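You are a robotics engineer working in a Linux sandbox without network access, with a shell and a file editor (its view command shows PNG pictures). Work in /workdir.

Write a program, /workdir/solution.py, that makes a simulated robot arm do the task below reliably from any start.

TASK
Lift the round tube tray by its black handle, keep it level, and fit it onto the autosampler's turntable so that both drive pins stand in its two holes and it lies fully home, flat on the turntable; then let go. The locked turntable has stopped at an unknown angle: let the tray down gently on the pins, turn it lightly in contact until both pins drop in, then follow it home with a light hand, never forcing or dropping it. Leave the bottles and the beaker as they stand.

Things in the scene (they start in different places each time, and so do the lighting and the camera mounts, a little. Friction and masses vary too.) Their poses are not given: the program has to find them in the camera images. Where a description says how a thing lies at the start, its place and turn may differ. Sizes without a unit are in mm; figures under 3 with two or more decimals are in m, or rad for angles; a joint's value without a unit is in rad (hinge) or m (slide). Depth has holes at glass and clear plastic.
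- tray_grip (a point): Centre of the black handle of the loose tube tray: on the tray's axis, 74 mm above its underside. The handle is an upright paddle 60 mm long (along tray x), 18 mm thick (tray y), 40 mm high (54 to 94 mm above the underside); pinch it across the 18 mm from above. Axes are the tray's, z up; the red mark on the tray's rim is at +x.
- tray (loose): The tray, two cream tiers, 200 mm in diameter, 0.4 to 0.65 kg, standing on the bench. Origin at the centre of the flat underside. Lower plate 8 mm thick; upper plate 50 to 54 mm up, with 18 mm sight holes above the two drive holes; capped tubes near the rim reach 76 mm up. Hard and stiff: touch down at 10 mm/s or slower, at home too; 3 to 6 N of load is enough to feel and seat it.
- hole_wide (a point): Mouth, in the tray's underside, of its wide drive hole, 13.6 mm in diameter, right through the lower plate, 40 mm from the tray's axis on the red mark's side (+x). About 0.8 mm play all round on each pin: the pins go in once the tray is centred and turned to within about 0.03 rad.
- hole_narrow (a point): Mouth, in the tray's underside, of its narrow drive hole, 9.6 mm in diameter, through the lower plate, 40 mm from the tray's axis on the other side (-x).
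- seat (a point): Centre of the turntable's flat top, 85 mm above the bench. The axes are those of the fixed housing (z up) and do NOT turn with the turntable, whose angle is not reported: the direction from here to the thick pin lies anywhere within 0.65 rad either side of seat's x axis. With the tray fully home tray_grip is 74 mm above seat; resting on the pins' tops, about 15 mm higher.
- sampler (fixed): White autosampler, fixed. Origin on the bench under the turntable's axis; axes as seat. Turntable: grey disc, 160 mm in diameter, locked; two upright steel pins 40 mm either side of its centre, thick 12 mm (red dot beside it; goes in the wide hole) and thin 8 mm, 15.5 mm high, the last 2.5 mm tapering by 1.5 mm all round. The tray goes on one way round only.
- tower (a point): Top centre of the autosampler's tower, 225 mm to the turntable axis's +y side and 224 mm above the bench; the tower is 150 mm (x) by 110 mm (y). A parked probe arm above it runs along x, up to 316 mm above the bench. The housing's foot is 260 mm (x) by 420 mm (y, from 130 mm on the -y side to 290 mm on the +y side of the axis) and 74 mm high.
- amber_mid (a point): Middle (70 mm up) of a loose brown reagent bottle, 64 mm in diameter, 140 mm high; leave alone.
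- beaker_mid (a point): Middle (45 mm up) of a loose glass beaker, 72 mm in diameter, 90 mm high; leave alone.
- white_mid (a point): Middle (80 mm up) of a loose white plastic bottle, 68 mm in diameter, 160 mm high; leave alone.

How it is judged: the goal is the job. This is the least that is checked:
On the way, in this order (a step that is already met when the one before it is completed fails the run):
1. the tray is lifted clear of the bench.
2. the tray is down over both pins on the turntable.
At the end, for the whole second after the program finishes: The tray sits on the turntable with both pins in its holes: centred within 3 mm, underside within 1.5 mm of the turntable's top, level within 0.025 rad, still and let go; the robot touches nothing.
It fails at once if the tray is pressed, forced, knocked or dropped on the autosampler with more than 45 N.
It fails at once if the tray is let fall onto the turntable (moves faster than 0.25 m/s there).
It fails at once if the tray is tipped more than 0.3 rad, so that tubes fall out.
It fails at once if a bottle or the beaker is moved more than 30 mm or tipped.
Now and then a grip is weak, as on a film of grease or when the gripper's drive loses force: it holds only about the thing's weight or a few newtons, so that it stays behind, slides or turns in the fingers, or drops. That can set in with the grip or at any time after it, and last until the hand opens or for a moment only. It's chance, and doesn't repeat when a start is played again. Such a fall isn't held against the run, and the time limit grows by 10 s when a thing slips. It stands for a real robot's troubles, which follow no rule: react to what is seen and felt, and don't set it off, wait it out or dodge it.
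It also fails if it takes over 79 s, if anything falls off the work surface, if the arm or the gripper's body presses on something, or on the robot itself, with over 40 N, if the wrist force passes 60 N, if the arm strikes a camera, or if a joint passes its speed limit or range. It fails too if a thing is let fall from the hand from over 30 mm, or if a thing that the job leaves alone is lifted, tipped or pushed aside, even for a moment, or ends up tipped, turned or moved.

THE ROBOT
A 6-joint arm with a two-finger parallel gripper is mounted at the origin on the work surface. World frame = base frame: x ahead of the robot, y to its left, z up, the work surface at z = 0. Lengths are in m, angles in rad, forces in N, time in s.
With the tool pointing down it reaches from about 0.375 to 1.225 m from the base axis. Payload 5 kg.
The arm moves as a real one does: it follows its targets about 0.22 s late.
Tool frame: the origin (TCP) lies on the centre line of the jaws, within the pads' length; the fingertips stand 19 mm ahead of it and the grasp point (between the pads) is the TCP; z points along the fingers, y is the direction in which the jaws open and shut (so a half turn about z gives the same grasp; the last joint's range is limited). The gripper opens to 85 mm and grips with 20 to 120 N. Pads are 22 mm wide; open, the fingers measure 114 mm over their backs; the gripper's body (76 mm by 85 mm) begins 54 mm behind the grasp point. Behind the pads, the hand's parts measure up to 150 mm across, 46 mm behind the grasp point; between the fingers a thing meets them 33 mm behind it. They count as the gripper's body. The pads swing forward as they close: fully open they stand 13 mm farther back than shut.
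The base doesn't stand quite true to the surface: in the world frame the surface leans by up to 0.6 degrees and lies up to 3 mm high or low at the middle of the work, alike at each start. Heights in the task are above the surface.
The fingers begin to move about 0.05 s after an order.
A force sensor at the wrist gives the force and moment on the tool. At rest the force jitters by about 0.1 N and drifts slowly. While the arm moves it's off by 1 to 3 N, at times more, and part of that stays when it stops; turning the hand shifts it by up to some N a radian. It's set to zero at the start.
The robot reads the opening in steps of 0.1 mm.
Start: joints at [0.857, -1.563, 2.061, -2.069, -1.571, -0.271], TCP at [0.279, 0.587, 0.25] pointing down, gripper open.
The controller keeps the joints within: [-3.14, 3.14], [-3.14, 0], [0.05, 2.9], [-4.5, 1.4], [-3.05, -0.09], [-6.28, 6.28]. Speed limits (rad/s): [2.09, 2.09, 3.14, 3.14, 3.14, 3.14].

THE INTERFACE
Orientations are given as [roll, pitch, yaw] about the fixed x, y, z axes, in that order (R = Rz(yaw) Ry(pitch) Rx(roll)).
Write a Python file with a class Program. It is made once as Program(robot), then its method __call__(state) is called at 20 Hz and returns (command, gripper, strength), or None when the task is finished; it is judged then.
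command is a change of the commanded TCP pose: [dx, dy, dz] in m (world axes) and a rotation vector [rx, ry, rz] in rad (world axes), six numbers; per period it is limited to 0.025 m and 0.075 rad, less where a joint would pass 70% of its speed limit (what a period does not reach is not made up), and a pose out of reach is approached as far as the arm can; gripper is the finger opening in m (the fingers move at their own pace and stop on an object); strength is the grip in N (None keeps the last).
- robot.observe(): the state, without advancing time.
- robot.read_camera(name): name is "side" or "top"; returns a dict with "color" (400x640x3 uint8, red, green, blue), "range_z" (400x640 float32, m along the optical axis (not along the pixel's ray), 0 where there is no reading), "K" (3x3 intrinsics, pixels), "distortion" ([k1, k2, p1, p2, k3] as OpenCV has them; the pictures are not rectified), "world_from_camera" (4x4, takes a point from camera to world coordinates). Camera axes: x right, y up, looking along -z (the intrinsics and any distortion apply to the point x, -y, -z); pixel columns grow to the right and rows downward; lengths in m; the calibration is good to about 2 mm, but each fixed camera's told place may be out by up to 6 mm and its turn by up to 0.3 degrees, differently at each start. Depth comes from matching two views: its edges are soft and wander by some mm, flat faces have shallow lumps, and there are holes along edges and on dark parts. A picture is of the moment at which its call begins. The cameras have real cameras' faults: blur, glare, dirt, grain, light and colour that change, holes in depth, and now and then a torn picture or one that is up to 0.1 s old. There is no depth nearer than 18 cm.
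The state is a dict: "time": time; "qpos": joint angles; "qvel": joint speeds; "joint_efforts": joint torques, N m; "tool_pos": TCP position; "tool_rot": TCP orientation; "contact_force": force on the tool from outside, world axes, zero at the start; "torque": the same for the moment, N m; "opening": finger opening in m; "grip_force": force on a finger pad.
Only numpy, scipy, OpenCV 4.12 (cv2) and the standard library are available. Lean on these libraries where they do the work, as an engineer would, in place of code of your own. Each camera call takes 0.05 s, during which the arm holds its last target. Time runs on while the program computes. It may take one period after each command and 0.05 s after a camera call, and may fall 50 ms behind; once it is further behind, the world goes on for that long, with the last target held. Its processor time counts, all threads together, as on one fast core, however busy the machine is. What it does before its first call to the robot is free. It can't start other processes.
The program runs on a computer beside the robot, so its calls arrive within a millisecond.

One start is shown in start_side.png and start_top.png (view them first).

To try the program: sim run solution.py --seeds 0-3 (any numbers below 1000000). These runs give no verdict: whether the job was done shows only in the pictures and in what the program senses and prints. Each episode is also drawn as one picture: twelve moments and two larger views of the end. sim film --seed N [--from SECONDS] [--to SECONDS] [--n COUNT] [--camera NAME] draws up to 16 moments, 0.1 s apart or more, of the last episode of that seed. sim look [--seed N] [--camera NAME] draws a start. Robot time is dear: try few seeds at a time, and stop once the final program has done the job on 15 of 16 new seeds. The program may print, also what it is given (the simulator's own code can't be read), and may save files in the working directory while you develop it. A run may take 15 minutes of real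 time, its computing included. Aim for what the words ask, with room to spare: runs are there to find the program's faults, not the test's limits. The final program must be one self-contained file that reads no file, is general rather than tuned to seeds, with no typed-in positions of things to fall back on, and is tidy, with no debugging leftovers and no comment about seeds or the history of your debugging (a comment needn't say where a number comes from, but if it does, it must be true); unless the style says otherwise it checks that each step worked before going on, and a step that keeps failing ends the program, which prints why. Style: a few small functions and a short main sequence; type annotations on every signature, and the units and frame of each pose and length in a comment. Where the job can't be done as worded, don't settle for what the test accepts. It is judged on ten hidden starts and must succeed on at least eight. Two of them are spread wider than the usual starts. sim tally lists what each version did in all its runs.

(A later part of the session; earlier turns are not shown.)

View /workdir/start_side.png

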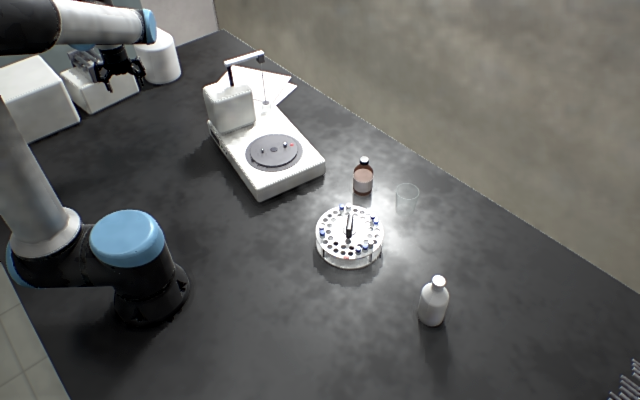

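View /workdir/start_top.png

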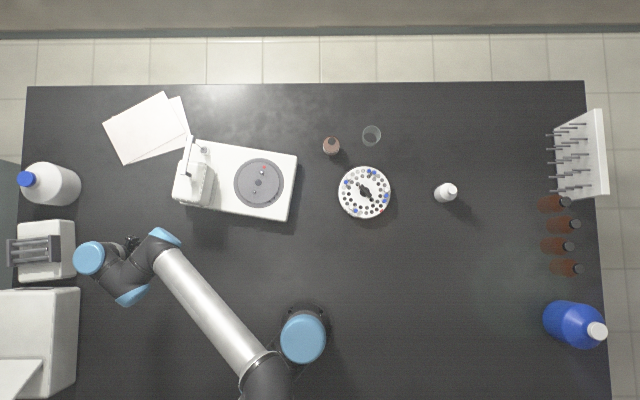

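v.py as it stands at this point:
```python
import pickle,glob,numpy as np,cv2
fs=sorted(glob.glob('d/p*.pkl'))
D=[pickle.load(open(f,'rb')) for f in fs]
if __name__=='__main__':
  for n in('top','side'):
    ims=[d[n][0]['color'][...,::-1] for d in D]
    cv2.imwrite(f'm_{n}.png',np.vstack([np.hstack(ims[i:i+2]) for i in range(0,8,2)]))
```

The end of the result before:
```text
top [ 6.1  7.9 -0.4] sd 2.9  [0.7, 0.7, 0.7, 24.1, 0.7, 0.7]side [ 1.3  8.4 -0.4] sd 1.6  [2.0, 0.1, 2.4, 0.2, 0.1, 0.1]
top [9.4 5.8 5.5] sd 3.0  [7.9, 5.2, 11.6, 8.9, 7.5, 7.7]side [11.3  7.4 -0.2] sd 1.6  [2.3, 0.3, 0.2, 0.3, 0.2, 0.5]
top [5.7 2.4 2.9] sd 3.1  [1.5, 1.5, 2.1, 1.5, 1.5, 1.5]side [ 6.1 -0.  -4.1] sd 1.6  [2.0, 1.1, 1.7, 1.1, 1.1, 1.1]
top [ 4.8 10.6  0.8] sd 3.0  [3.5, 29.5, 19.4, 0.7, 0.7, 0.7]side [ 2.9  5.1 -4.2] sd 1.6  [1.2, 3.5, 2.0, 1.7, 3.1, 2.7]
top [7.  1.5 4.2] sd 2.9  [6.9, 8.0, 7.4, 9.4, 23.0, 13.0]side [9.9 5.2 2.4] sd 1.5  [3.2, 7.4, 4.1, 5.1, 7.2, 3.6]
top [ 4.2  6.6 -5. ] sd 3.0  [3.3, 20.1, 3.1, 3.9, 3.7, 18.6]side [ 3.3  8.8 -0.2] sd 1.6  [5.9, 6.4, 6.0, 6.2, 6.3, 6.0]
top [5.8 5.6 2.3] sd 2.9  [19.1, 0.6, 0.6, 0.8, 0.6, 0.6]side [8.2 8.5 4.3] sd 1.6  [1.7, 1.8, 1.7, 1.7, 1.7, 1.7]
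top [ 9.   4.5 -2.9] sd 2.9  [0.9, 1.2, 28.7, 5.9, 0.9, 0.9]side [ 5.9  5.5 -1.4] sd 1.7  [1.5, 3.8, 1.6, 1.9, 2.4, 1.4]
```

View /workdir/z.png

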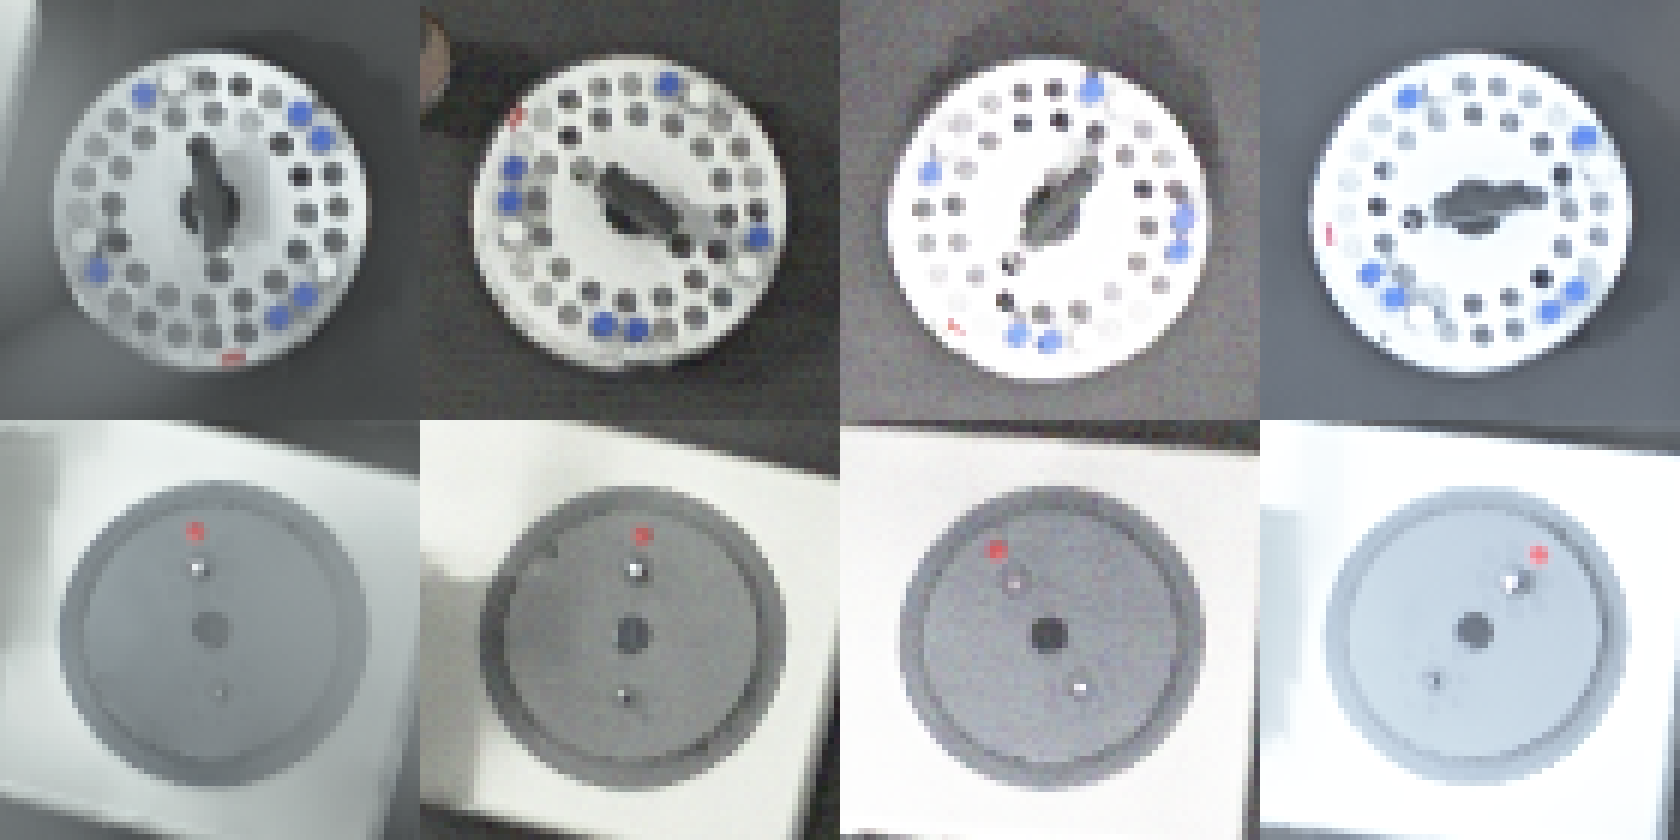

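```bash
cd /workdir; cat > per.py <<'E'
import cv2, numpy as np
from scipy.optimize import least_squares
from scipy.ndimage import gaussian_filter1d
from scipy.spatial.transform import Rotation
class View:
    def __init__(s, frames):
        f=frames[0]; s.K=f['K']; s.dist=np.asarray(f['distortion'],float)
        s.pose=f['world_from_camera']@np.diag([1.,-1,-1,1])
        st=np.sort([g['color'] for g in frames],0); s.color=st[1:-1].mean(0,dtype='f4')
        z=np.sort([g['range_z'] for g in frames],0)[len(frames)//2]
        px=np.dstack(np.meshgrid(np.arange(640.),np.arange(400.)))
        rays=cv2.undistortPoints(px.reshape(-1,1,2),s.K,s.dist).reshape(400,640,2)
        s.cloud=(np.dstack([rays,np.ones_like(z)])*z[...,None])@s.pose[:3,:3].T+s.pose[:3,3]
        s.cloud[z==0]=np.nan
        P=s.cloud[::4,::4].reshape(-1,3); P=P[(abs(P[:,2])<.03)&(np.hypot(P[:,0],P[:,1])<1.)&(P[:,0]>.15)]
        A=np.c_[P[:,:2],np.ones(len(P))]
        s.plane=least_squares(lambda w:A@w-P[:,2],np.zeros(3),loss='cauchy',f_scale=.003).x
        s.height=(s.cloud[...,2]-s.cloud[...,:2]@s.plane[:2]-s.plane[2]).astype('f4')
    def sample(s,img,xy,h):
        P=np.dstack([xy,xy@s.plane[:2]+s.plane[2]+h]); q=(P-s.pose[:3,3])@s.pose[:3,:3]
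        x=q[...,:2]/q[...,2:]; r2=(x**2).sum(-1,keepdims=True); k=s.dist
        uv=(x*(1+k[0]*r2+k[1]*r2**2+k[4]*r2**3)*np.diag(s.K)[:2]+s.K[:2,2]).astype('f4')
        return cv2.remap(img,uv,None,cv2.INTER_LINEAR)
CELL=.004
GRID=np.dstack(np.meshgrid(np.arange(.15,1.1,CELL),np.arange(-.8,.8,CELL),indexing='ij'))
RAD=np.hypot(*np.mgrid[-31:32,-31:32])*CELL
ANG=np.linspace(-np.pi,np.pi,360,endpoint=False); DIR=np.c_[np.cos(ANG),np.sin(ANG)]
def peak(sc):
    i=np.unravel_index(np.argmax(sc),sc.shape); return GRID[i].copy(),float(sc[i])
def ringmean(im,a,b):
    k=((RAD>=a)&(RAD<b)).astype('f4'); return cv2.filter2D(im,-1,k/k.sum())
def polar(v,img,c,radii,h): return v.sample(img,c+DIR[:,None]*radii[:,None],h)
def circle(v,img,c,R,h,sign,win=.012):
    for w in (win,.006):
        radii=np.arange(R-w-.003,R+w+.003,.0005)
        g=np.nan_to_num(sign*gaussian_filter1d(polar(v,img,c,radii,h),3,axis=1,order=1,mode='nearest'))
        pts=c+DIR*radii[g.argmax(1),None]
        f=least_squares(lambda p:np.linalg.norm(pts-p[:2],axis=1)-p[2],[*c,R],loss='cauchy',f_scale=.0007); c=f.x[:2]
    return c,f.x[2],np.mean(abs(f.fun)<.0015)
def red(v,c,r0,r1,h):
    p=polar(v,v.color,c,np.arange(r0,r1,.001),h); r=p[...,0]-np.maximum(p[...,1],p[...,2])*.5-p[...,1]*.5
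    r=(p[...,0]-p[...,1]); r=np.clip(r-np.median(r),0,None).mean(1)
    return gaussian_filter1d(r,3,mode='wrap')
def find_seat(v):
    H=v.sample(v.height,GRID,.08); g=v.sample(v.color.mean(2),GRID,.08)
    flat=(abs(H-.08)<.018).astype('f4')
    sc=(1-ringmean(g,.06,.09)/(ringmean(g,.1,.12)+1))*(ringmean(flat,0,.12)>.85)
    c,s=peak(sc); c,R,q=circle(v,v.color.mean(2),c,.096,.075,1)
    r=red(v,c,.058,.070,.085); return c,ANG[r.argmax()],s,R,q,r.max()
def find_tray(v):
    H=np.clip(np.nan_to_num(v.sample(v.height,GRID,.06),nan=.05),-.02,.25)
    T=np.select([RAD<.012,RAD<.03,RAD<.1],[.094,.065,.05],0).astype('f4')
    sc=cv2.matchTemplate(cv2.copyMakeBorder(H,31,31,31,31,cv2.BORDER_REPLICATE),T,cv2.TM_CCOEFF_NORMED)
    c,s=peak(sc)
    c2,R,q=circle(v,v.color.mean(2),c,.1,.04,-1)
    c3,R3,q3=circle(v,v.height,c,.1,.05,-1)
    r=red(v,c2,.09,.1,.054)
    return c2,ANG[r.argmax()],s,R,q,r.max(),np.sort(r[abs((ANG-ANG[r.argmax()]+np.pi)%(2*np.pi)-np.pi)>.3])[-1],(c3-c2)*1e3,R3,q3
if __name__=='__main__':
    from v import D; import time
    np.set_printoptions(precision=4,suppress=True,linewidth=200)
    for d in D:
        t=time.process_time(); v=View(d['top'][:5]); a=find_seat(v); b=find_tray(v)
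        print(np.hstack(a),np.hstack(b),round(time.process_time()-t,2))
E
python3 per.py
```

```text
[ 0.5619  0.1683  0.1745  0.3209  0.0978  1.     61.6933] [ 0.5211 -0.094  -3.002   0.8634  0.1015  0.9222 28.4971  2.7948 -0.5506  0.4075  0.1008  0.6139] 0.19
[ 0.5311  0.1706 -0.0698  0.4265  0.0977  1.     54.8459] [ 0.6324 -0.2803  0.9425  0.8899  0.1017  0.7139 36.2814  4.4383 -1.871  -1.2703  0.1007  0.5   ] 0.2
[ 0.507   0.157  -0.4712  0.3098  0.0971  1.     61.5021] [ 0.5057 -0.2463  2.1118  0.9025  0.1018  0.8472 40.0396  2.4952 -2.3056  0.6302  0.1016  0.5861] 0.19
[ 0.5407  0.2469 -0.0175  0.2371  0.0962  0.9667 70.8481] [ 0.5302 -0.161  -1.2741  0.8756  0.1033  0.6861 34.5639  1.7223  0.6004  0.7321  0.1007  0.4   ] 0.17
[ 0.5457  0.1688  0.576   0.3827  0.0972  0.9917 69.861 ] [ 0.517  -0.3038  2.426   0.9158  0.1033  0.775  22.6895  1.6741  1.5962 -1.0133  0.1002  0.5972] 0.19
[ 0.581   0.1903 -0.0873  0.3763  0.097   0.9944 72.7165] [ 0.4692 -0.1887 -2.81    0.9143  0.1026  0.8639 28.9854  0.8096  0.5112  0.1137  0.1003  0.575 ] 0.18
[ 0.5713  0.2197 -0.6807  0.2089  0.0962  0.9861 77.9883] [ 0.5635 -0.3064  1.7453  0.9137  0.1043  0.5972 28.7716  2.5296  1.0227 -1.0465  0.0997  0.6444] 0.18
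[ 0.5557  0.2279 -0.384   0.3584  0.0971  0.9917 86.0016] [ 0.5342 -0.2017  1.4486  0.9108  0.1024  0.9139 44.2448  1.2036 -0.9192 -0.2377  0.0998  0.575 ] 0.16
```

```bash
cd /workdir; mkdir -p e; sed '/^if __name__/,$d' per.py > exp1.py; cat >> exp1.py <<'E'
import pickle,time
def down(yaw): return Rotation.from_euler('xyz',[np.pi,0,yaw])
class Program:
    def __init__(s,r): s.r=r; s.g=s.main(); s.log=[]; s.shots=[]; s.open=.06; s.tag=''
    def __call__(s,st):
        s.st=st
        if st['time']>0: s.log.append((s.tag,st,s.p.copy(),s.yaw))
        return next(s.g,None)
    def step(s,d=(0,0,0),w=0):
        s.p=s.p+d; s.yaw+=w
        return np.r_[d,0,0,w],s.open,80
    def wait(s,t):
        for _ in range(int(t*20)): yield s.step()
    def move(s,p,yaw,v=.25):
        d=np.array(p)-s.p; w=yaw-s.yaw; n=int(20*max(.5,1.6*np.linalg.norm(d)/v,1.6*abs(w)/1.))
        for u in np.diff((1-np.cos(np.linspace(0,np.pi,n+1)))/2): yield s.step(d*u,w*u)
        yield from s.wait(.5)
    def shot(s,tag):
        o={n:[s.r.read_camera(n) for _ in range(5)] for n in('top','side')}; o['st']=s.r.observe(); o['tag']=tag; s.shots.append(o); return o
    def main(s):
        s.p=s.st['tool_pos'].copy(); s.yaw=s.st['tool_rot'][2]
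        o=s.shot('start'); v=View(o['top']); seat,sa=find_seat(v)[:2]; tr,ta=find_tray(v)[:2]
        print(seat,sa,tr,ta)
        bz=lambda p:.0063*(p[0]-.55)+.0059*p[1]
        turn=(sa-ta+np.pi)%(2*np.pi)-np.pi
        yaw=ta+np.pi*np.round((s.yaw-1.3-turn/2-ta)/np.pi)
        yield from s.move([*s.p[:2],.38],s.yaw)
        yield from s.move([*tr,.38],yaw,.4)
        s.tag='desc'
        yield from s.move([*tr,.082+bz(tr)],yaw)
        s.tag='close'; s.open=0; yield from s.wait(1.5)
        s.shot('gripped'); s.tag='lift'
        yield from s.move([*tr,.28],yaw); s.shot('lifted'); s.tag='carry'
        yield from s.move([*tr,.28],yaw+turn); s.shot('turned')
        yield from s.move([*(seat-[.02,.27]),.28],yaw+turn); s.shot('near')
        yield from s.move([*seat,.28],yaw+turn); s.shot('over')
        yield from s.move([*seat,.082+.1005+.010+bz(seat)],yaw+turn+.35); s.shot('low')
        s.tag='zero'; yield from s.wait(1); f0=s.st['contact_force'][2]
        s.tag='touch'
        while s.st['contact_force'][2]-f0<2.5: yield s.step((0,0,-.00015))
        s.tag='hold'; yield from s.wait(1.5); s.shot('touch')
        s.tag='press'
        for k in range(6):
            yield s.step((0,0,.0002)); yield from s.wait(.6)
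        s.tag='ctl'
        for k in range(60): yield s.step((0,0,np.clip(s.st['contact_force'][2]-f0-4,-4,4)*.05*.0001))
        s.tag='turn'
        for k in range(140): yield s.step((0,0,np.clip(s.st['contact_force'][2]-f0-4,-4,4)*.05*.0001),-.0035 if np.linalg.norm(s.st['contact_force'][:2])<12 else 0)
        pickle.dump((s.log,s.shots),open(f'/workdir/e/e{time.time_ns()}.pkl','wb'))
E
sim run exp1.py --seeds 1; ls e pics; python3 -c "import matplotlib"
```

```text
seed 1: stopped at 42.14 s: the program stopped with an error, or used up its computing time (42.14 s, 0.14 s of it while the program computed)
  peaks (forces smoothed over 0.04 s; joint_speed as a share of its limit): {'wrist_N': 11.34, 'joint_speed': 0.36}
  printed:
    Traceback (most recent call last):
      File "/workdir/exp1.py", line 66, in __call__
        return next(s.g,None)
      File "/workdir/exp1.py", line 107, in main
        pickle.dump((s.log,s.shots),open(f'/workdir/e/e{time.time_ns()}.pkl','wb'))
        ~~~~~~~~~~~^^^^^^^^^^^^^^^^^^^^^^^^^^^^^^^^^^^^^^^^^^^^^^^^^^^^^^^^^^^^^^^^
    OSError: [Errno 27] File too large
    [0.54072808 0.24691551] -0.017453292519943098 [ 0.53016418 -0.16100501] -1.2740903539558606
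seed 1 drawn, picture: /workdir/pics/film_9_1.png
1 run
e:
e1799220290641228647.pkl

pics:
film_9_1.png
Traceback (most recent call last):
  File "<string>", line 1, in <module>
    import matplotlib
ModuleNotFoundError: No module named 'matplotlib'
```

```bash
cd /workdir; ls -la e; rm e/*; python3 - <<'E'
s=open('exp1.py').read()
s=s.replace("s.shots.append(o); return o","pickle.dump(o,open(f'/workdir/e/{s.id}_{tag}.pkl','wb')); return o").replace("s.tag=''","s.tag=''; s.id=time.time_ns()%100000")
s=s.replace("pickle.dump((s.log,s.shots),open(f'/workdir/e/e{time.time_ns()}.pkl','wb'))","pickle.dump(s.log,open(f'/workdir/e/{s.id}_log.pkl','wb'))")
open('exp1.py','w').write(s)
E
sim run exp1.py --seeds 2; ls -la e
```

View /workdir/pics/film_9_1.png

```text
total 65544
drwxr-xr-x 2 agent agent     4096 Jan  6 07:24 .
drwxr-xr-x 5 agent agent     4096 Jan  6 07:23 ..
-rw-r--r-- 1 agent agent 67108864 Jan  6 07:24 e1799220290641228647.pkl
seed 2: ran (70.21 s, 0.21 s of it while the program computed)
  peaks (forces smoothed over 0.04 s; joint_speed as a share of its limit): {'wrist_N': 31.49, 'joint_speed': 0.4}
  printed:
    [0.53109128 0.17059095] -0.06981317007977328 [ 0.63243998 -0.28027605] 0.9424777960769379
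seed 2 drawn, picture: /workdir/pics/film_10_2.png
1 run
total 140808
drwxr-xr-x 2 agent agent     4096 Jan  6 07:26 .
drwxr-xr-x 5 agent agent     4096 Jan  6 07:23 ..
-rw-r--r-- 1 agent agent 17925287 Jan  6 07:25 32217_gripped.pkl
-rw-r--r-- 1 agent agent 17925286 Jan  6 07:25 32217_lifted.pkl
-rw-r--r-- 1 agent agent   753123 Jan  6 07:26 32217_log.pkl
-rw-r--r-- 1 agent agent 17925283 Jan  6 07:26 32217_low.pkl
-rw-r--r-- 1 agent agent 17925284 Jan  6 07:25 32217_near.pkl
-rw-r--r-- 1 agent agent 17925284 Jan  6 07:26 32217_over.pkl
-rw-r--r-- 1 agent agent 17925285 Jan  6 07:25 32217_start.pkl
-rw-r--r-- 1 agent agent 17925285 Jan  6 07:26 32217_touch.pkl
-rw-r--r-- 1 agent agent 17925286 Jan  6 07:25 32217_turned.pkl
```

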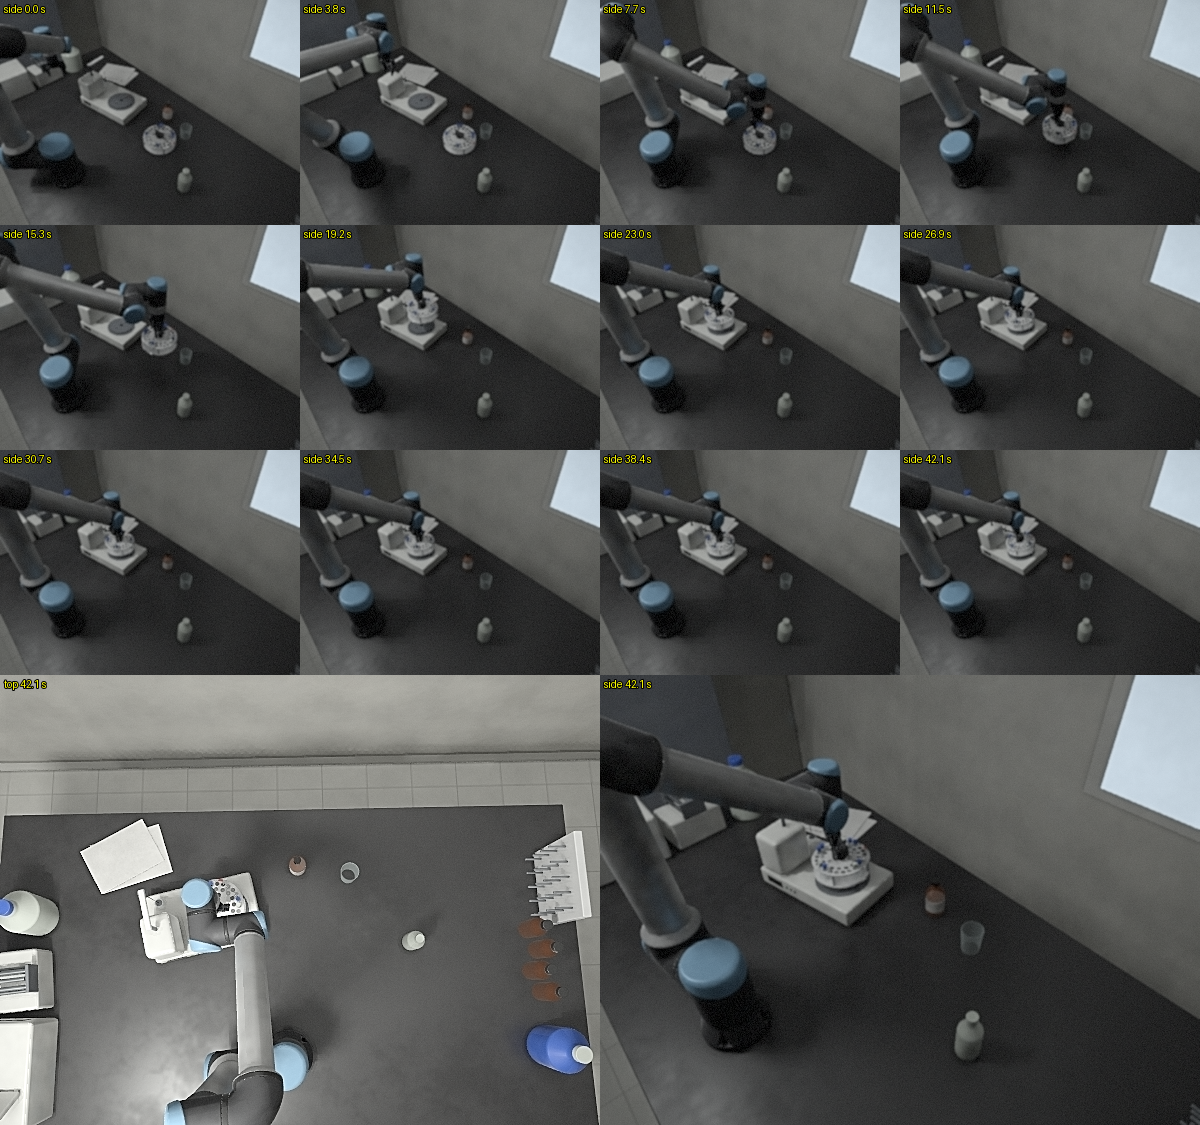

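```bash
cd /workdir; cat > l.py <<'E'
import pickle,sys,numpy as np
np.set_printoptions(precision=2,suppress=True,linewidth=200)
L=pickle.load(open(sys.argv[1],'rb')); k=int(sys.argv[2]); t0,t1=map(float,sys.argv[3:5])
for tag,st,p,yaw in L[::k]:
  if t0<=st['time']<=t1: print(f"{st['time']:.2f} {tag:6}",st['tool_pos']*1e3,(st['tool_pos']-p)*1e3,f"{st['tool_rot'][2]:.3f}",st['contact_force'],st['torque']*10,f"{st['opening']*1e3:.1f} {st['grip_force']:.0f}")
E
python3 l.py e/32217_log.pkl 8 0 100
```

View /workdir/pics/film_10_2.png

```text
0.76        [278.54 587.33 250.34] [ 0.04  0.   -1.24] 1.128 [-0.08 -0.08 -0.01] [ 0.02 -0.07 -0.04] 85.4 0
1.16        [278.6  587.37 279.97] [  0.1    0.05 -47.85] 1.128 [-0.86 -0.83 -0.37] [ 0.03 -0.1  -0.14] 60.0 0
1.56        [278.91 587.81 363.18] [  0.42   0.49 -16.82] 1.128 [-0.03  1.13  0.29] [ 0.04  0.04 -0.06] 60.0 0
1.96        [278.56 587.36 379.67] [ 0.06  0.04 -0.33] 1.128 [-0.14  0.   -0.1 ] [0.03 0.09 0.05] 60.0 0
2.36        [280.4  582.77 380.  ] [-5.86 14.46  0.  ] 1.127 [-0.41  0.86 -0.07] [ 0.52  0.17 -0.02] 60.0 0
2.76        [297.58 541.31 380.09] [-15.6   39.01   0.09] 1.118 [ 0.01  2.02 -1.82] [ 0.6   0.22 -0.16] 60.0 0
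3.16        [333.08 455.91 380.3 ] [-23.29  59.47   0.3 ] 1.100 [ 0.3  -0.66  1.02] [ 0.46  0.12 -0.  ] 60.0 0
3.56        [382.7  336.11 380.3 ] [-28.17  73.28   0.3 ] 1.074 [ 1.17  1.19 -0.47] [ 0.3   0.06 -0.07] 60.0 0
3.96        [440.46 195.93 380.14] [-30.02  79.2    0.14] 1.044 [1.17 0.68 0.18] [ 0.15 -0.04  0.01] 60.0 0
4.36        [499.6   50.91 380.23] [-28.76  76.07   0.23] 1.013 [-2.35 -0.84 -1.16] [-0.15 -0.11  0.04] 60.0 0
4.76        [553.53 -83.02 380.4 ] [-24.39  63.62   0.4 ] 0.984 [ 1.22 -0.04  0.89] [-0.21 -0.26 -0.1 ] 60.0 0
5.16        [ 596.4  -190.03  380.32] [-17.09  43.79   0.32] 0.962 [-0.9  -1.52 -0.29] [-0.36 -0.35  0.06] 60.0 0
5.56        [ 623.42 -257.65  380.11] [-7.58 19.11  0.11] 0.947 [-1.45  0.35  0.31] [-0.66 -0.26  0.01] 60.0 0
5.96        [ 632.07 -279.29  379.99] [-0.37  0.99 -0.01] 0.943 [-0.49 -0.14 -0.17] [-0.16  0.06 -0.01] 60.0 0
6.36 desc   [ 632.47 -280.28  379.9 ] [ 0.03 -0.    4.48] 0.942 [-0.34 -0.09 -0.02] [ 0.06 -0.08 -0.01] 60.0 0
6.76 desc   [ 632.65 -280.41  355.4 ] [ 0.21 -0.14 33.1 ] 0.943 [ 1.3  -0.04  0.65] [ 0.    0.02 -0.13] 60.0 0
7.16 desc   [ 632.96 -280.66  281.15] [ 0.52 -0.38 50.71] 0.943 [ 1.35 -0.61  1.62] [-0.03 -0.02 -0.11] 60.0 0
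7.56 desc   [ 633.01 -280.72  185.67] [ 0.57 -0.45 47.1 ] 0.942 [ 1.41 -0.37  0.51] [-0.13 -0.11 -0.05] 60.0 0
7.96 desc   [ 632.67 -280.48  109.13] [ 0.23 -0.2  23.69] 0.942 [-0.8  -0.51  0.03] [-0.1  -0.12 -0.08] 60.0 0
8.36 desc   [ 632.39 -280.26   82.04] [-0.05  0.02  1.18] 0.942 [-0.45 -0.3  -0.2 ] [-0.17  0.07 -0.21] 60.0 0
8.76 close  [ 632.46 -280.27   80.88] [0.02 0.01 0.02] 0.942 [-0.06 -0.33 -0.14] [-0.03 -0.11  0.04] 46.8 0
9.16 close  [ 632.63 -280.4    81.11] [ 0.19 -0.12  0.25] 0.942 [-0.09 -0.37  2.67] [-0.34 -0.4   0.64] 16.8 79
9.56 close  [ 632.56 -280.35   81.  ] [ 0.12 -0.07  0.14] 0.942 [ 0.5  -0.8   0.81] [-1.54 -2.29  0.06] 17.5 35
9.96 close  [ 632.59 -280.39   81.02] [ 0.15 -0.12  0.16] 0.942 [ 0.49 -0.72  0.66] [-1.48 -2.29  0.01] 17.5 35
10.86 lift   [ 632.24 -280.14   83.12] [ -0.2    0.13 -16.76] 0.942 [ 0.13 -1.13 -2.96] [-1.97 -2.6  -0.03] 17.5 32
11.26 lift   [ 632.67 -280.47  136.77] [  0.23  -0.19 -49.91] 0.942 [ 0.11 -0.13 -0.77] [0.13 0.1  0.08] 0.1 0
11.66 lift   [ 633.04 -280.72  229.12] [  0.6   -0.45 -38.57] 0.942 [-0.17  0.55 -0.18] [-0.02 -0.28  0.07] 0.0 0
12.06 lift   [ 632.66 -280.43  277.16] [ 0.22 -0.16 -2.84] 0.942 [-0.14 -0.24  0.  ] [ 0.09 -0.07 -0.06] 0.0 0
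12.96 carry  [ 632.48 -280.26  280.03] [0.04 0.02 0.03] 0.942 [ 0.29 -0.38 -0.21] [ 0.01 -0.01 -0.13] 0.0 0
13.36 carry  [ 632.46 -280.26  279.99] [ 0.02  0.01 -0.01] 0.854 [-0.01 -0.29 -0.63] [ 0.07 -0.17 -0.12] 0.0 0
13.76 carry  [ 632.46 -280.27  280.01] [0.02 0.   0.01] 0.545 [-0.81 -1.42 -0.67] [-0.05 -0.07 -0.12] 0.0 0
14.16 carry  [ 632.45 -280.29  280.  ] [ 0.01 -0.01  0.  ] 0.173 [-0.11 -1.03  1.17] [ 0.23 -0.05 -0.12] 0.0 0
14.56 carry  [ 632.46 -280.27  280.02] [0.02 0.   0.02] -0.045 [-1.7  -0.75 -0.48] [ 0.04 -0.24 -0.19] 0.0 0
14.96 carry  [ 632.47 -280.28  280.02] [ 0.03 -0.01  0.02] -0.069 [-1.76 -0.9  -0.17] [ 0.11 -0.22 -0.19] 0.0 0
15.86 carry  [ 625.08 -269.31  279.94] [ 17.08 -25.46  -0.06] -0.070 [-0.86 -1.55  0.72] [-0.84 -0.71 -0.29] 0.0 0
16.26 carry  [ 583.87 -207.27  280.41] [ 29.51 -43.37   0.41] -0.070 [-1.52 -1.06 -0.49] [-0.22 -0.38 -0.25] 0.0 0
16.66 carry  [ 533.06 -131.49  280.39] [ 18.31 -26.63   0.39] -0.070 [-1.55 -0.72 -1.  ] [ 0.91  0.35 -0.08] 0.0 0
17.06 carry  [ 512.16 -100.87  280.11] [ 1.07 -1.46  0.11] -0.070 [-1.21 -0.57  0.09] [ 0.28  0.05 -0.26] 0.0 0
17.96 carry  [511.12 -99.22 280.01] [-0.35 -4.97  0.01] -0.070 [-1.72 -1.37 -0.32] [-0.18 -0.09 -0.15] 0.0 0
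18.36 carry  [513.36 -71.76 280.01] [ -2.47 -36.28   0.01] -0.070 [-1.14 -2.15  0.49] [-0.71 -0.09 -0.36] 0.0 0
18.76 carry  [519.77   8.06 280.04] [ -3.16 -52.34   0.04] -0.070 [-0.98 -0.13  0.58] [-0.09 -0.1  -0.19] 0.0 0
19.16 carry  [526.69 102.14 280.09] [ -2.38 -41.19   0.09] -0.070 [-1.88 -0.26  0.88] [ 0.55 -0.15 -0.22] 0.0 0
19.56 carry  [530.57 161.58 280.05] [-0.52 -9.01  0.05] -0.070 [-1.   -0.47 -0.73] [ 0.95 -0.22 -0.22] 0.0 0
19.96 carry  [531.09 170.4  280.01] [ 0.   -0.19  0.01] -0.070 [-1.5  -0.79 -0.12] [ 0.14  0.01 -0.24] 0.0 0
20.86 carry  [531.62 170.62 262.2 ] [ 0.53  0.03 43.49] 0.004 [-1.6  -2.26  0.87] [-0.1  -0.19 -0.4 ] 0.0 0
21.26 carry  [531.08 170.57 198.66] [-0.01 -0.02  5.27] 0.257 [-1.92  0.44 -0.87] [ 0.16 -0.07 -0.18] 0.0 0
22.16 zero   [531.11 170.6  193.4 ] [0.01 0.01 0.01] 0.280 [-1.23 -1.16 -0.  ] [ 0.25 -0.14 -0.23] 0.0 0
22.56 zero   [531.11 170.6  193.39] [0.01 0.   0.  ] 0.280 [-1.03 -0.92  0.14] [ 0.05 -0.1  -0.16] 0.0 0
22.96 zero   [531.1 170.6 193.4] [0.01 0.01 0.01] 0.280 [-1.28 -0.93 -0.02] [ 0.17 -0.17 -0.24] 0.0 0
23.36 touch  [531.12 170.6  193.11] [0.03 0.01 0.62] 0.280 [-0.87 -0.73  0.23] [ 0.08 -0.11 -0.25] 0.0 0
23.76 touch  [531.11 170.59 191.93] [0.02 0.   0.64] 0.280 [-1.09 -0.66  0.27] [-0.02 -0.15 -0.13] 0.0 0
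24.16 touch  [531.1  170.59 190.74] [0.01 0.   0.65] 0.280 [-1.04 -0.82  0.38] [ 0.01 -0.16 -0.2 ] 0.0 0
24.56 touch  [531.11 170.59 189.53] [ 0.02 -0.    0.64] 0.280 [-0.77 -1.06  0.4 ] [ 0.21 -0.07 -0.2 ] 0.0 0
24.96 touch  [531.1  170.59 188.35] [0.01 0.   0.66] 0.280 [-0.85 -0.8   0.02] [-0.1  -0.2  -0.24] 0.0 0
25.36 touch  [531.12 170.59 187.16] [ 0.03 -0.    0.67] 0.280 [-1.27 -0.97 -0.07] [ 0.05 -0.1  -0.14] 0.0 0
25.76 touch  [531.12 170.58 185.93] [ 0.03 -0.01  0.64] 0.280 [-0.8  -1.11  0.21] [ 0.02 -0.04 -0.25] 0.0 0
26.16 touch  [531.11 170.6  184.75] [0.02 0.01 0.66] 0.280 [-1.14 -0.98 -0.1 ] [ 0.07 -0.12 -0.23] 0.0 0
26.56 touch  [531.12 170.6  183.56] [0.03 0.01 0.67] 0.280 [-1.11 -1.09  0.08] [ 0.12 -0.08 -0.27] 0.0 0
26.96 touch  [531.11 170.59 182.35] [ 0.02 -0.    0.66] 0.280 [-1.49 -1.15  0.  ] [ 0.09 -0.13 -0.26] 0.0 0
27.36 touch  [531.11 170.59 181.15] [ 0.02 -0.    0.67] 0.280 [-1.09 -0.69 -0.13] [ 0.11 -0.15 -0.25] 0.0 0
27.76 touch  [531.1  170.6  179.93] [0.01 0.01 0.65] 0.280 [-1.11 -0.82  0.19] [-0.03 -0.13 -0.07] 0.0 0
28.16 touch  [531.11 170.59 178.74] [ 0.01 -0.    0.66] 0.280 [-1.26 -1.21 -0.28] [ 0.03 -0.08 -0.13] 0.0 0
28.56 touch  [531.12 170.59 177.56] [0.03 0.   0.67] 0.280 [-0.88 -0.9   0.26] [ 0.02 -0.06 -0.18] 0.0 0
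28.96 touch  [531.11 170.59 176.34] [ 0.01 -0.    0.65] 0.280 [-1.1  -1.02  0.34] [ 0.03 -0.1  -0.2 ] 0.0 0
29.36 touch  [531.09 170.59 175.13] [-0.   -0.    0.64] 0.280 [-0.91 -0.99  0.16] [ 0.   -0.14 -0.28] 0.0 0
29.76 touch  [531.09 170.59 173.93] [ 0.   -0.    0.64] 0.280 [-1.35 -0.84  0.07] [ 0.01 -0.02 -0.23] 0.0 0
30.16 touch  [531.11 170.59 172.74] [0.02 0.   0.66] 0.280 [-1.46 -0.83  0.43] [-0.02 -0.09 -0.15] 0.0 0
30.56 touch  [531.12 170.59 171.56] [0.03 0.   0.67] 0.280 [-1.01 -1.06  0.12] [ 0.06 -0.25 -0.09] 0.0 0
30.96 touch  [531.12 170.59 170.37] [0.03 0.   0.68] 0.280 [-1.3  -1.09  0.24] [-0.07 -0.06 -0.28] 0.0 0
31.36 touch  [531.12 170.57 169.16] [ 0.02 -0.02  0.67] 0.280 [-1.02 -1.22  0.14] [-0.01 -0.08 -0.31] 0.0 0
31.76 touch  [531.1  170.58 167.93] [ 0.01 -0.01  0.65] 0.280 [-0.91 -0.95 -0.07] [-0.02 -0.12 -0.1 ] 0.0 0
32.16 touch  [531.13 170.6  166.77] [0.03 0.01 0.68] 0.280 [-0.99 -0.58  0.12] [ 0.13 -0.25 -0.09] 0.0 0
32.56 touch  [531.09 170.62 165.54] [-0.    0.03  0.65] 0.280 [-1.07 -0.89 -0.04] [-0.11 -0.08 -0.24] 0.0 0
32.96 touch  [531.1  170.58 164.34] [ 0.01 -0.01  0.65] 0.280 [-1.39 -0.97 -0.04] [-0.   -0.01 -0.24] 0.0 0
33.36 touch  [531.11 170.59 163.15] [ 0.02 -0.    0.66] 0.280 [-1.05 -0.85 -0.07] [-0.14 -0.15 -0.23] 0.0 0
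33.76 touch  [531.1  170.59 161.95] [ 0.01 -0.    0.67] 0.280 [-1.32 -1.22  0.15] [ 0.05 -0.22 -0.19] 0.0 0
34.16 touch  [531.09 170.59 160.73] [ 0.   -0.    0.65] 0.280 [-1.07 -0.82 -0.01] [ 0.03 -0.02 -0.25] 0.0 0
34.56 touch  [531.11 170.58 159.54] [ 0.02 -0.01  0.65] 0.280 [-1.11 -0.7   0.01] [ 0.12 -0.15 -0.16] 0.0 0
34.96 touch  [531.09 170.59 158.36] [ 0.   -0.    0.67] 0.280 [-1.13 -0.82 -0.07] [ 0.08 -0.1  -0.24] 0.0 0
35.36 touch  [531.12 170.59 157.17] [0.03 0.   0.68] 0.280 [-1.3  -0.64  0.1 ] [ 0.08 -0.1  -0.14] 0.0 0
35.76 touch  [531.11 170.59 155.95] [ 0.01 -0.    0.66] 0.280 [-0.92 -1.24 -0.29] [-0.08 -0.15 -0.11] 0.0 0
36.16 touch  [531.12 170.6  154.75] [0.03 0.01 0.67] 0.280 [-1.17 -0.59 -0.05] [ 0.06 -0.16 -0.14] 0.0 0
36.56 touch  [531.11 170.6  153.55] [0.02 0.   0.67] 0.280 [-1.14 -0.48 -0.11] [ 0.04  0.   -0.16] 0.0 0
36.96 touch  [531.09 170.59 152.34] [-0.   -0.    0.65] 0.280 [-1.02 -0.81  0.13] [ 0.09 -0.1  -0.33] 0.0 0
37.36 touch  [531.1  170.59 151.15] [0.01 0.   0.66] 0.280 [-0.92 -0.39  0.42] [-0.   -0.13 -0.15] 0.0 0
37.76 touch  [531.09 170.59 149.92] [-0.   -0.    0.63] 0.280 [-0.89 -0.87  0.03] [ 0.02 -0.02 -0.19] 0.0 0
38.16 touch  [531.11 170.59 148.76] [ 0.02 -0.    0.67] 0.280 [-0.81 -0.78  0.12] [ 0.05 -0.13 -0.06] 0.0 0
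38.56 touch  [531.1  170.6  147.55] [0.01 0.01 0.67] 0.280 [-1.08 -0.51  0.1 ] [-0.03 -0.14 -0.18] 0.0 0
38.96 touch  [531.11 170.57 146.35] [ 0.02 -0.02  0.67] 0.280 [-0.91 -0.96  0.1 ] [-0.03 -0.05 -0.34] 0.0 0
39.36 touch  [531.12 170.59 145.16] [ 0.03 -0.    0.68] 0.280 [-1.03 -1.08  0.1 ] [ 0.16 -0.09 -0.28] 0.0 0
39.76 touch  [531.1  170.58 143.95] [ 0.   -0.01  0.66] 0.280 [-1.27 -0.81  0.02] [ 0.07 -0.02 -0.14] 0.0 0
40.16 touch  [531.13 170.59 142.78] [ 0.04 -0.    0.69] 0.280 [-1.09 -1.22  0.08] [ 0.   -0.1  -0.28] 0.0 0
40.56 touch  [531.09 170.61 141.54] [-0.01  0.01  0.65] 0.280 [-1.05 -1.19 -0.07] [ 0.12 -0.   -0.21] 0.0 0
40.96 touch  [531.12 170.58 140.36] [ 0.03 -0.01  0.67] 0.280 [-0.9  -0.89 -0.02] [ 0.1  -0.06 -0.18] 0.0 0
41.36 touch  [531.1  170.6  139.15] [0.01 0.01 0.66] 0.280 [-1.18 -0.84 -0.13] [ 0.11 -0.09 -0.15] 0.0 0
41.76 touch  [531.1  170.6  137.97] [0.01 0.01 0.68] 0.280 [-0.94 -0.78  0.07] [ 0.04 -0.08 -0.12] 0.0 0
42.16 touch  [531.09 170.59 136.75] [ 0.   -0.    0.66] 0.280 [-1.   -1.08  0.02] [ 0.18 -0.17 -0.2 ] 0.0 0
42.56 touch  [531.11 170.6  135.55] [0.02 0.01 0.67] 0.280 [-0.9  -0.84  0.23] [-0.04 -0.13 -0.14] 0.0 0
42.96 touch  [531.09 170.59 134.34] [0.   0.   0.65] 0.280 [-1.12 -1.25  0.12] [-0.08 -0.14 -0.15] 0.0 0
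43.36 touch  [531.09 170.6  133.17] [0.   0.01 0.68] 0.280 [-1.1  -1.01 -0.06] [ 0.03 -0.15 -0.17] 0.0 0
43.76 touch  [531.11 170.58 131.96] [ 0.02 -0.01  0.67] 0.280 [-0.94 -0.97  0.22] [-0.04 -0.1  -0.2 ] 0.0 0
44.16 touch  [531.1  170.61 130.77] [0.   0.02 0.68] 0.280 [-0.96 -1.01 -0.05] [ 0.    0.02 -0.28] 0.0 0
44.56 touch  [531.09 170.59 129.55] [-0.    0.    0.66] 0.280 [-1.43 -1.17 -0.24] [-0.    0.01 -0.17] 0.0 0
44.96 touch  [531.12 170.58 128.36] [ 0.03 -0.01  0.68] 0.280 [-1.27 -0.89 -0.07] [-0.06 -0.23 -0.07] 0.0 0
45.36 touch  [531.08 170.59 127.15] [-0.01  0.    0.66] 0.280 [-1.14 -0.56  0.2 ] [ 0.21 -0.09 -0.3 ] 0.0 0
45.76 touch  [531.09 170.6  125.95] [-0.    0.01  0.66] 0.280 [-1.13 -0.74  0.01] [ 0.09 -0.01 -0.1 ] 0.0 0
46.16 touch  [531.09 170.59 124.73] [0.   0.   0.64] 0.280 [-1.03 -1.39  0.26] [ 0.05 -0.23 -0.09] 0.0 0
46.56 touch  [531.1  170.61 123.55] [0.01 0.02 0.67] 0.280 [-1.13 -1.08 -0.4 ] [ 0.1   0.   -0.19] 0.0 0
46.96 touch  [531.11 170.58 122.36] [ 0.02 -0.01  0.67] 0.280 [-1.05 -1.02  0.09] [ 0.1  -0.17 -0.22] 0.0 0
47.36 touch  [531.1  170.59 121.16] [ 0.01 -0.    0.67] 0.280 [-1.21 -1.1  -0.45] [ 0.05 -0.17 -0.16] 0.0 0
47.76 touch  [531.09 170.58 119.94] [ 0.   -0.01  0.66] 0.280 [-1.41 -1.03  0.1 ] [ 0.03 -0.01 -0.2 ] 0.0 0
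48.16 touch  [531.08 170.6  118.75] [-0.01  0.01  0.66] 0.280 [-0.92 -1.27  0.07] [ 0.14 -0.23 -0.04] 0.0 0
48.56 touch  [531.09 170.6  117.55] [0.   0.01 0.66] 0.280 [-0.99 -0.85  0.12] [ 0.14 -0.09 -0.22] 0.0 0
48.96 touch  [531.09 170.6  116.36] [0.   0.01 0.67] 0.280 [-1.19 -0.57  0.05] [ 0.05  0.   -0.16] 0.0 0
49.36 touch  [531.11 170.6  115.15] [0.02 0.01 0.66] 0.280 [-1.02 -0.81 -0.13] [ 0.11 -0.16 -0.23] 0.0 0
49.76 touch  [531.11 170.58 113.97] [ 0.02 -0.01  0.68] 0.280 [-0.85 -0.6   0.21] [ 0.08 -0.19 -0.23] 0.0 0
50.16 touch  [531.11 170.59 112.77] [0.02 0.   0.68] 0.280 [-0.83 -0.98 -0.08] [-0.02 -0.02 -0.14] 0.0 0
50.56 touch  [531.09 170.6  111.55] [0.   0.01 0.67] 0.280 [-1.16 -0.92 -0.04] [ 0.1   0.01 -0.15] 0.0 0
50.96 touch  [531.09 170.59 110.34] [ 0.   -0.    0.65] 0.280 [-1.08 -0.97 -0.01] [-0.09 -0.09 -0.2 ] 0.0 0
51.36 touch  [531.1  170.59 109.14] [0.01 0.   0.66] 0.280 [-0.88 -0.81 -0.07] [ 0.05 -0.08 -0.22] 0.0 0
51.76 touch  [531.1  170.6  107.96] [0.01 0.01 0.67] 0.280 [-1.08 -0.66  0.22] [ 0.02 -0.13 -0.13] 0.0 0
52.16 touch  [531.1  170.59 106.75] [ 0.01 -0.    0.66] 0.280 [-0.94 -0.58  0.18] [ 0.02 -0.1  -0.16] 0.0 0
52.56 touch  [531.11 170.6  105.55] [0.02 0.01 0.67] 0.280 [-1.   -0.58  0.22] [ 0.1   0.   -0.18] 0.0 0
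52.96 touch  [531.11 170.59 104.36] [ 0.02 -0.    0.67] 0.280 [-1.24 -0.62  1.13] [ 0.16  0.45 -0.23] 0.0 1
53.36 hold   [531.21 170.58 104.14] [ 0.12 -0.01  0.6 ] 0.280 [-17.23  -2.94  26.15] [-5.41 46.15 -0.12] 0.0 13
53.76 hold   [531.21 170.59 104.14] [0.12 0.   0.6 ] 0.280 [-17.45  -2.87  26.83] [-5.48 47.22 -0.26] 0.0 13
54.16 hold   [531.2  170.6  104.13] [0.11 0.01 0.6 ] 0.280 [-17.56  -3.03  26.76] [-5.37 47.17 -0.27] 0.0 13
55.06 press  [531.19 170.59 104.12] [0.1  0.   0.38] 0.280 [-17.79  -2.78  26.62] [-5.52 47.28 -0.22] 0.0 13
55.46 press  [531.16 170.61 104.17] [0.07 0.02 0.43] 0.280 [-13.13  -2.35  19.88] [-4.   34.81 -0.19] 0.0 10
55.86 press  [531.15 170.6  104.21] [0.06 0.01 0.27] 0.280 [-10.55  -2.07  15.5 ] [-2.93 26.68 -0.18] 0.0 8
56.26 press  [531.16 170.59 104.24] [ 0.07 -0.    0.3 ] 0.280 [-8.71 -1.68 12.88] [-2.47 22.09 -0.02] 0.0 6
56.66 press  [531.13 170.58 104.28] [ 0.04 -0.01  0.14] 0.280 [-5.19 -1.12  6.51] [-1.19 11.13 -0.12] 0.0 3
57.06 press  [531.15 170.59 104.31] [ 0.06 -0.   -0.03] 0.280 [-4.45 -1.29  5.57] [-0.98  9.68 -0.06] 0.0 3
57.46 press  [531.11 170.59 104.39] [0.02 0.   0.05] 0.280 [-1.27 -0.78  0.64] [ 0.11  0.85 -0.18] 0.0 0
57.86 press  [531.1 170.6 104.5] [ 0.01  0.01 -0.04] 0.280 [-1.19 -0.75  0.18] [ 0.08  0.06 -0.17] 0.0 0
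58.26 press  [531.08 170.59 104.55] [-0.01  0.    0.02] 0.280 [-1.22 -0.53  0.09] [ 0.01 -0.03 -0.18] 0.0 0
58.66 press  [531.08 170.59 104.72] [-0.01 -0.   -0.01] 0.280 [-1.34 -0.56  0.09] [ 0.08 -0.14 -0.22] 0.0 0
59.06 ctl    [531.11 170.58 104.75] [ 0.02 -0.01  0.08] 0.280 [-1.   -0.59  0.06] [-0.07  0.01 -0.19] 0.0 0
59.46 ctl    [531.1  170.58 104.63] [ 0.01 -0.01  0.11] 0.280 [-0.95 -0.86  0.22] [-0.24 -0.07 -0.28] 0.0 0
59.86 ctl    [531.1  170.59 104.47] [ 0.01 -0.    0.11] 0.280 [-0.91 -0.81  0.22] [-0.11 -0.05 -0.22] 0.0 0
60.26 ctl    [531.15 170.59 104.38] [ 0.06 -0.    0.16] 0.280 [-2.43 -0.97  1.82] [-0.06  2.89 -0.21] 0.0 1
60.66 ctl    [531.13 170.59 104.32] [0.04 0.   0.14] 0.280 [-4.38 -1.09  4.57] [-0.76  7.46 -0.2 ] 0.0 2
61.06 ctl    [531.11 170.6  104.29] [0.02 0.01 0.1 ] 0.280 [-3.79 -1.1   4.37] [-0.56  7.18 -0.14] 0.0 2
61.46 ctl    [531.13 170.61 104.33] [0.04 0.02 0.14] 0.280 [-3.52 -1.13  4.29] [-0.66  7.07 -0.18] 0.0 2
61.86 ctl    [531.12 170.61 104.32] [0.03 0.02 0.12] 0.280 [-3.77 -0.85  4.04] [-0.66  6.93 -0.27] 0.0 2
62.26 turn   [531.12 170.62 104.31] [0.03 0.03 0.11] 0.270 [-3.65 -0.53  4.38] [1.04 7.99 0.11] -0.0 2
62.66 turn   [531.11 170.69 104.31] [0.02 0.1  0.11] 0.243 [-3.82  0.33  3.8 ] [3.75 6.94 0.12] -0.0 2
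63.06 turn   [531.12 170.71 104.31] [0.02 0.12 0.12] 0.215 [-3.53  1.2   4.56] [5.45 6.99 0.09] 0.0 2
63.46 turn   [531.11 170.72 104.31] [0.02 0.13 0.11] 0.187 [-3.51  1.1   4.35] [6.28 7.04 0.05] 0.0 2
63.86 turn   [531.11 170.73 104.32] [0.02 0.14 0.12] 0.159 [-3.64  1.24  4.25] [7.01 7.12 0.12] 0.0 2
64.26 turn   [531.12 170.73 104.33] [0.03 0.14 0.13] 0.131 [-3.95  1.69  4.25] [7.62 7.16 0.17] 0.0 2
64.66 turn   [531.12 170.76 104.34] [0.02 0.17 0.14] 0.103 [-3.57  1.63  4.13] [ 7.69  6.98 -0.01] 0.0 2
65.06 turn   [531.12 170.74 104.33] [0.03 0.15 0.13] 0.075 [-3.67  1.6   4.07] [7.73 6.62 0.14] 0.0 2
65.46 turn   [531.12 170.76 104.32] [0.02 0.17 0.13] 0.047 [-3.67  1.55  3.85] [7.66 6.63 0.21] 0.0 2
65.86 turn   [531.12 170.75 104.32] [0.03 0.16 0.13] 0.019 [-3.66  1.67  4.17] [ 7.76  6.73 -0.01] 0.0 2
66.26 turn   [531.11 170.75 104.31] [0.01 0.16 0.13] -0.009 [-4.01  1.56  3.94] [ 7.69  6.61 -0.01] 0.0 2
66.66 turn   [531.12 170.73 104.29] [0.02 0.14 0.12] -0.037 [-3.83  1.71  3.99] [ 7.65  6.79 -0.03] 0.0 2
67.06 turn   [531.12 170.73 104.3 ] [0.03 0.14 0.13] -0.065 [-4.    1.79  3.89] [7.77 6.23 0.08] 0.0 2
67.46 turn   [531.14 170.75 104.3 ] [0.04 0.16 0.13] -0.093 [-4.12  1.66  3.86] [7.65 6.32 0.2 ] 0.0 2
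67.86 turn   [531.14 170.76 104.29] [0.04 0.17 0.12] -0.121 [-3.52  1.73  4.14] [ 7.34  5.95 -0.05] 0.0 2
68.26 turn   [531.16 170.72 104.32] [0.07 0.13 0.15] -0.149 [-3.13  1.73  4.24] [7.13 5.64 0.02] 0.0 2
68.66 turn   [531.15 170.72 104.31] [0.06 0.13 0.15] -0.177 [-3.82  1.66  4.15] [ 7.1   5.49 -0.01] 0.0 2
```

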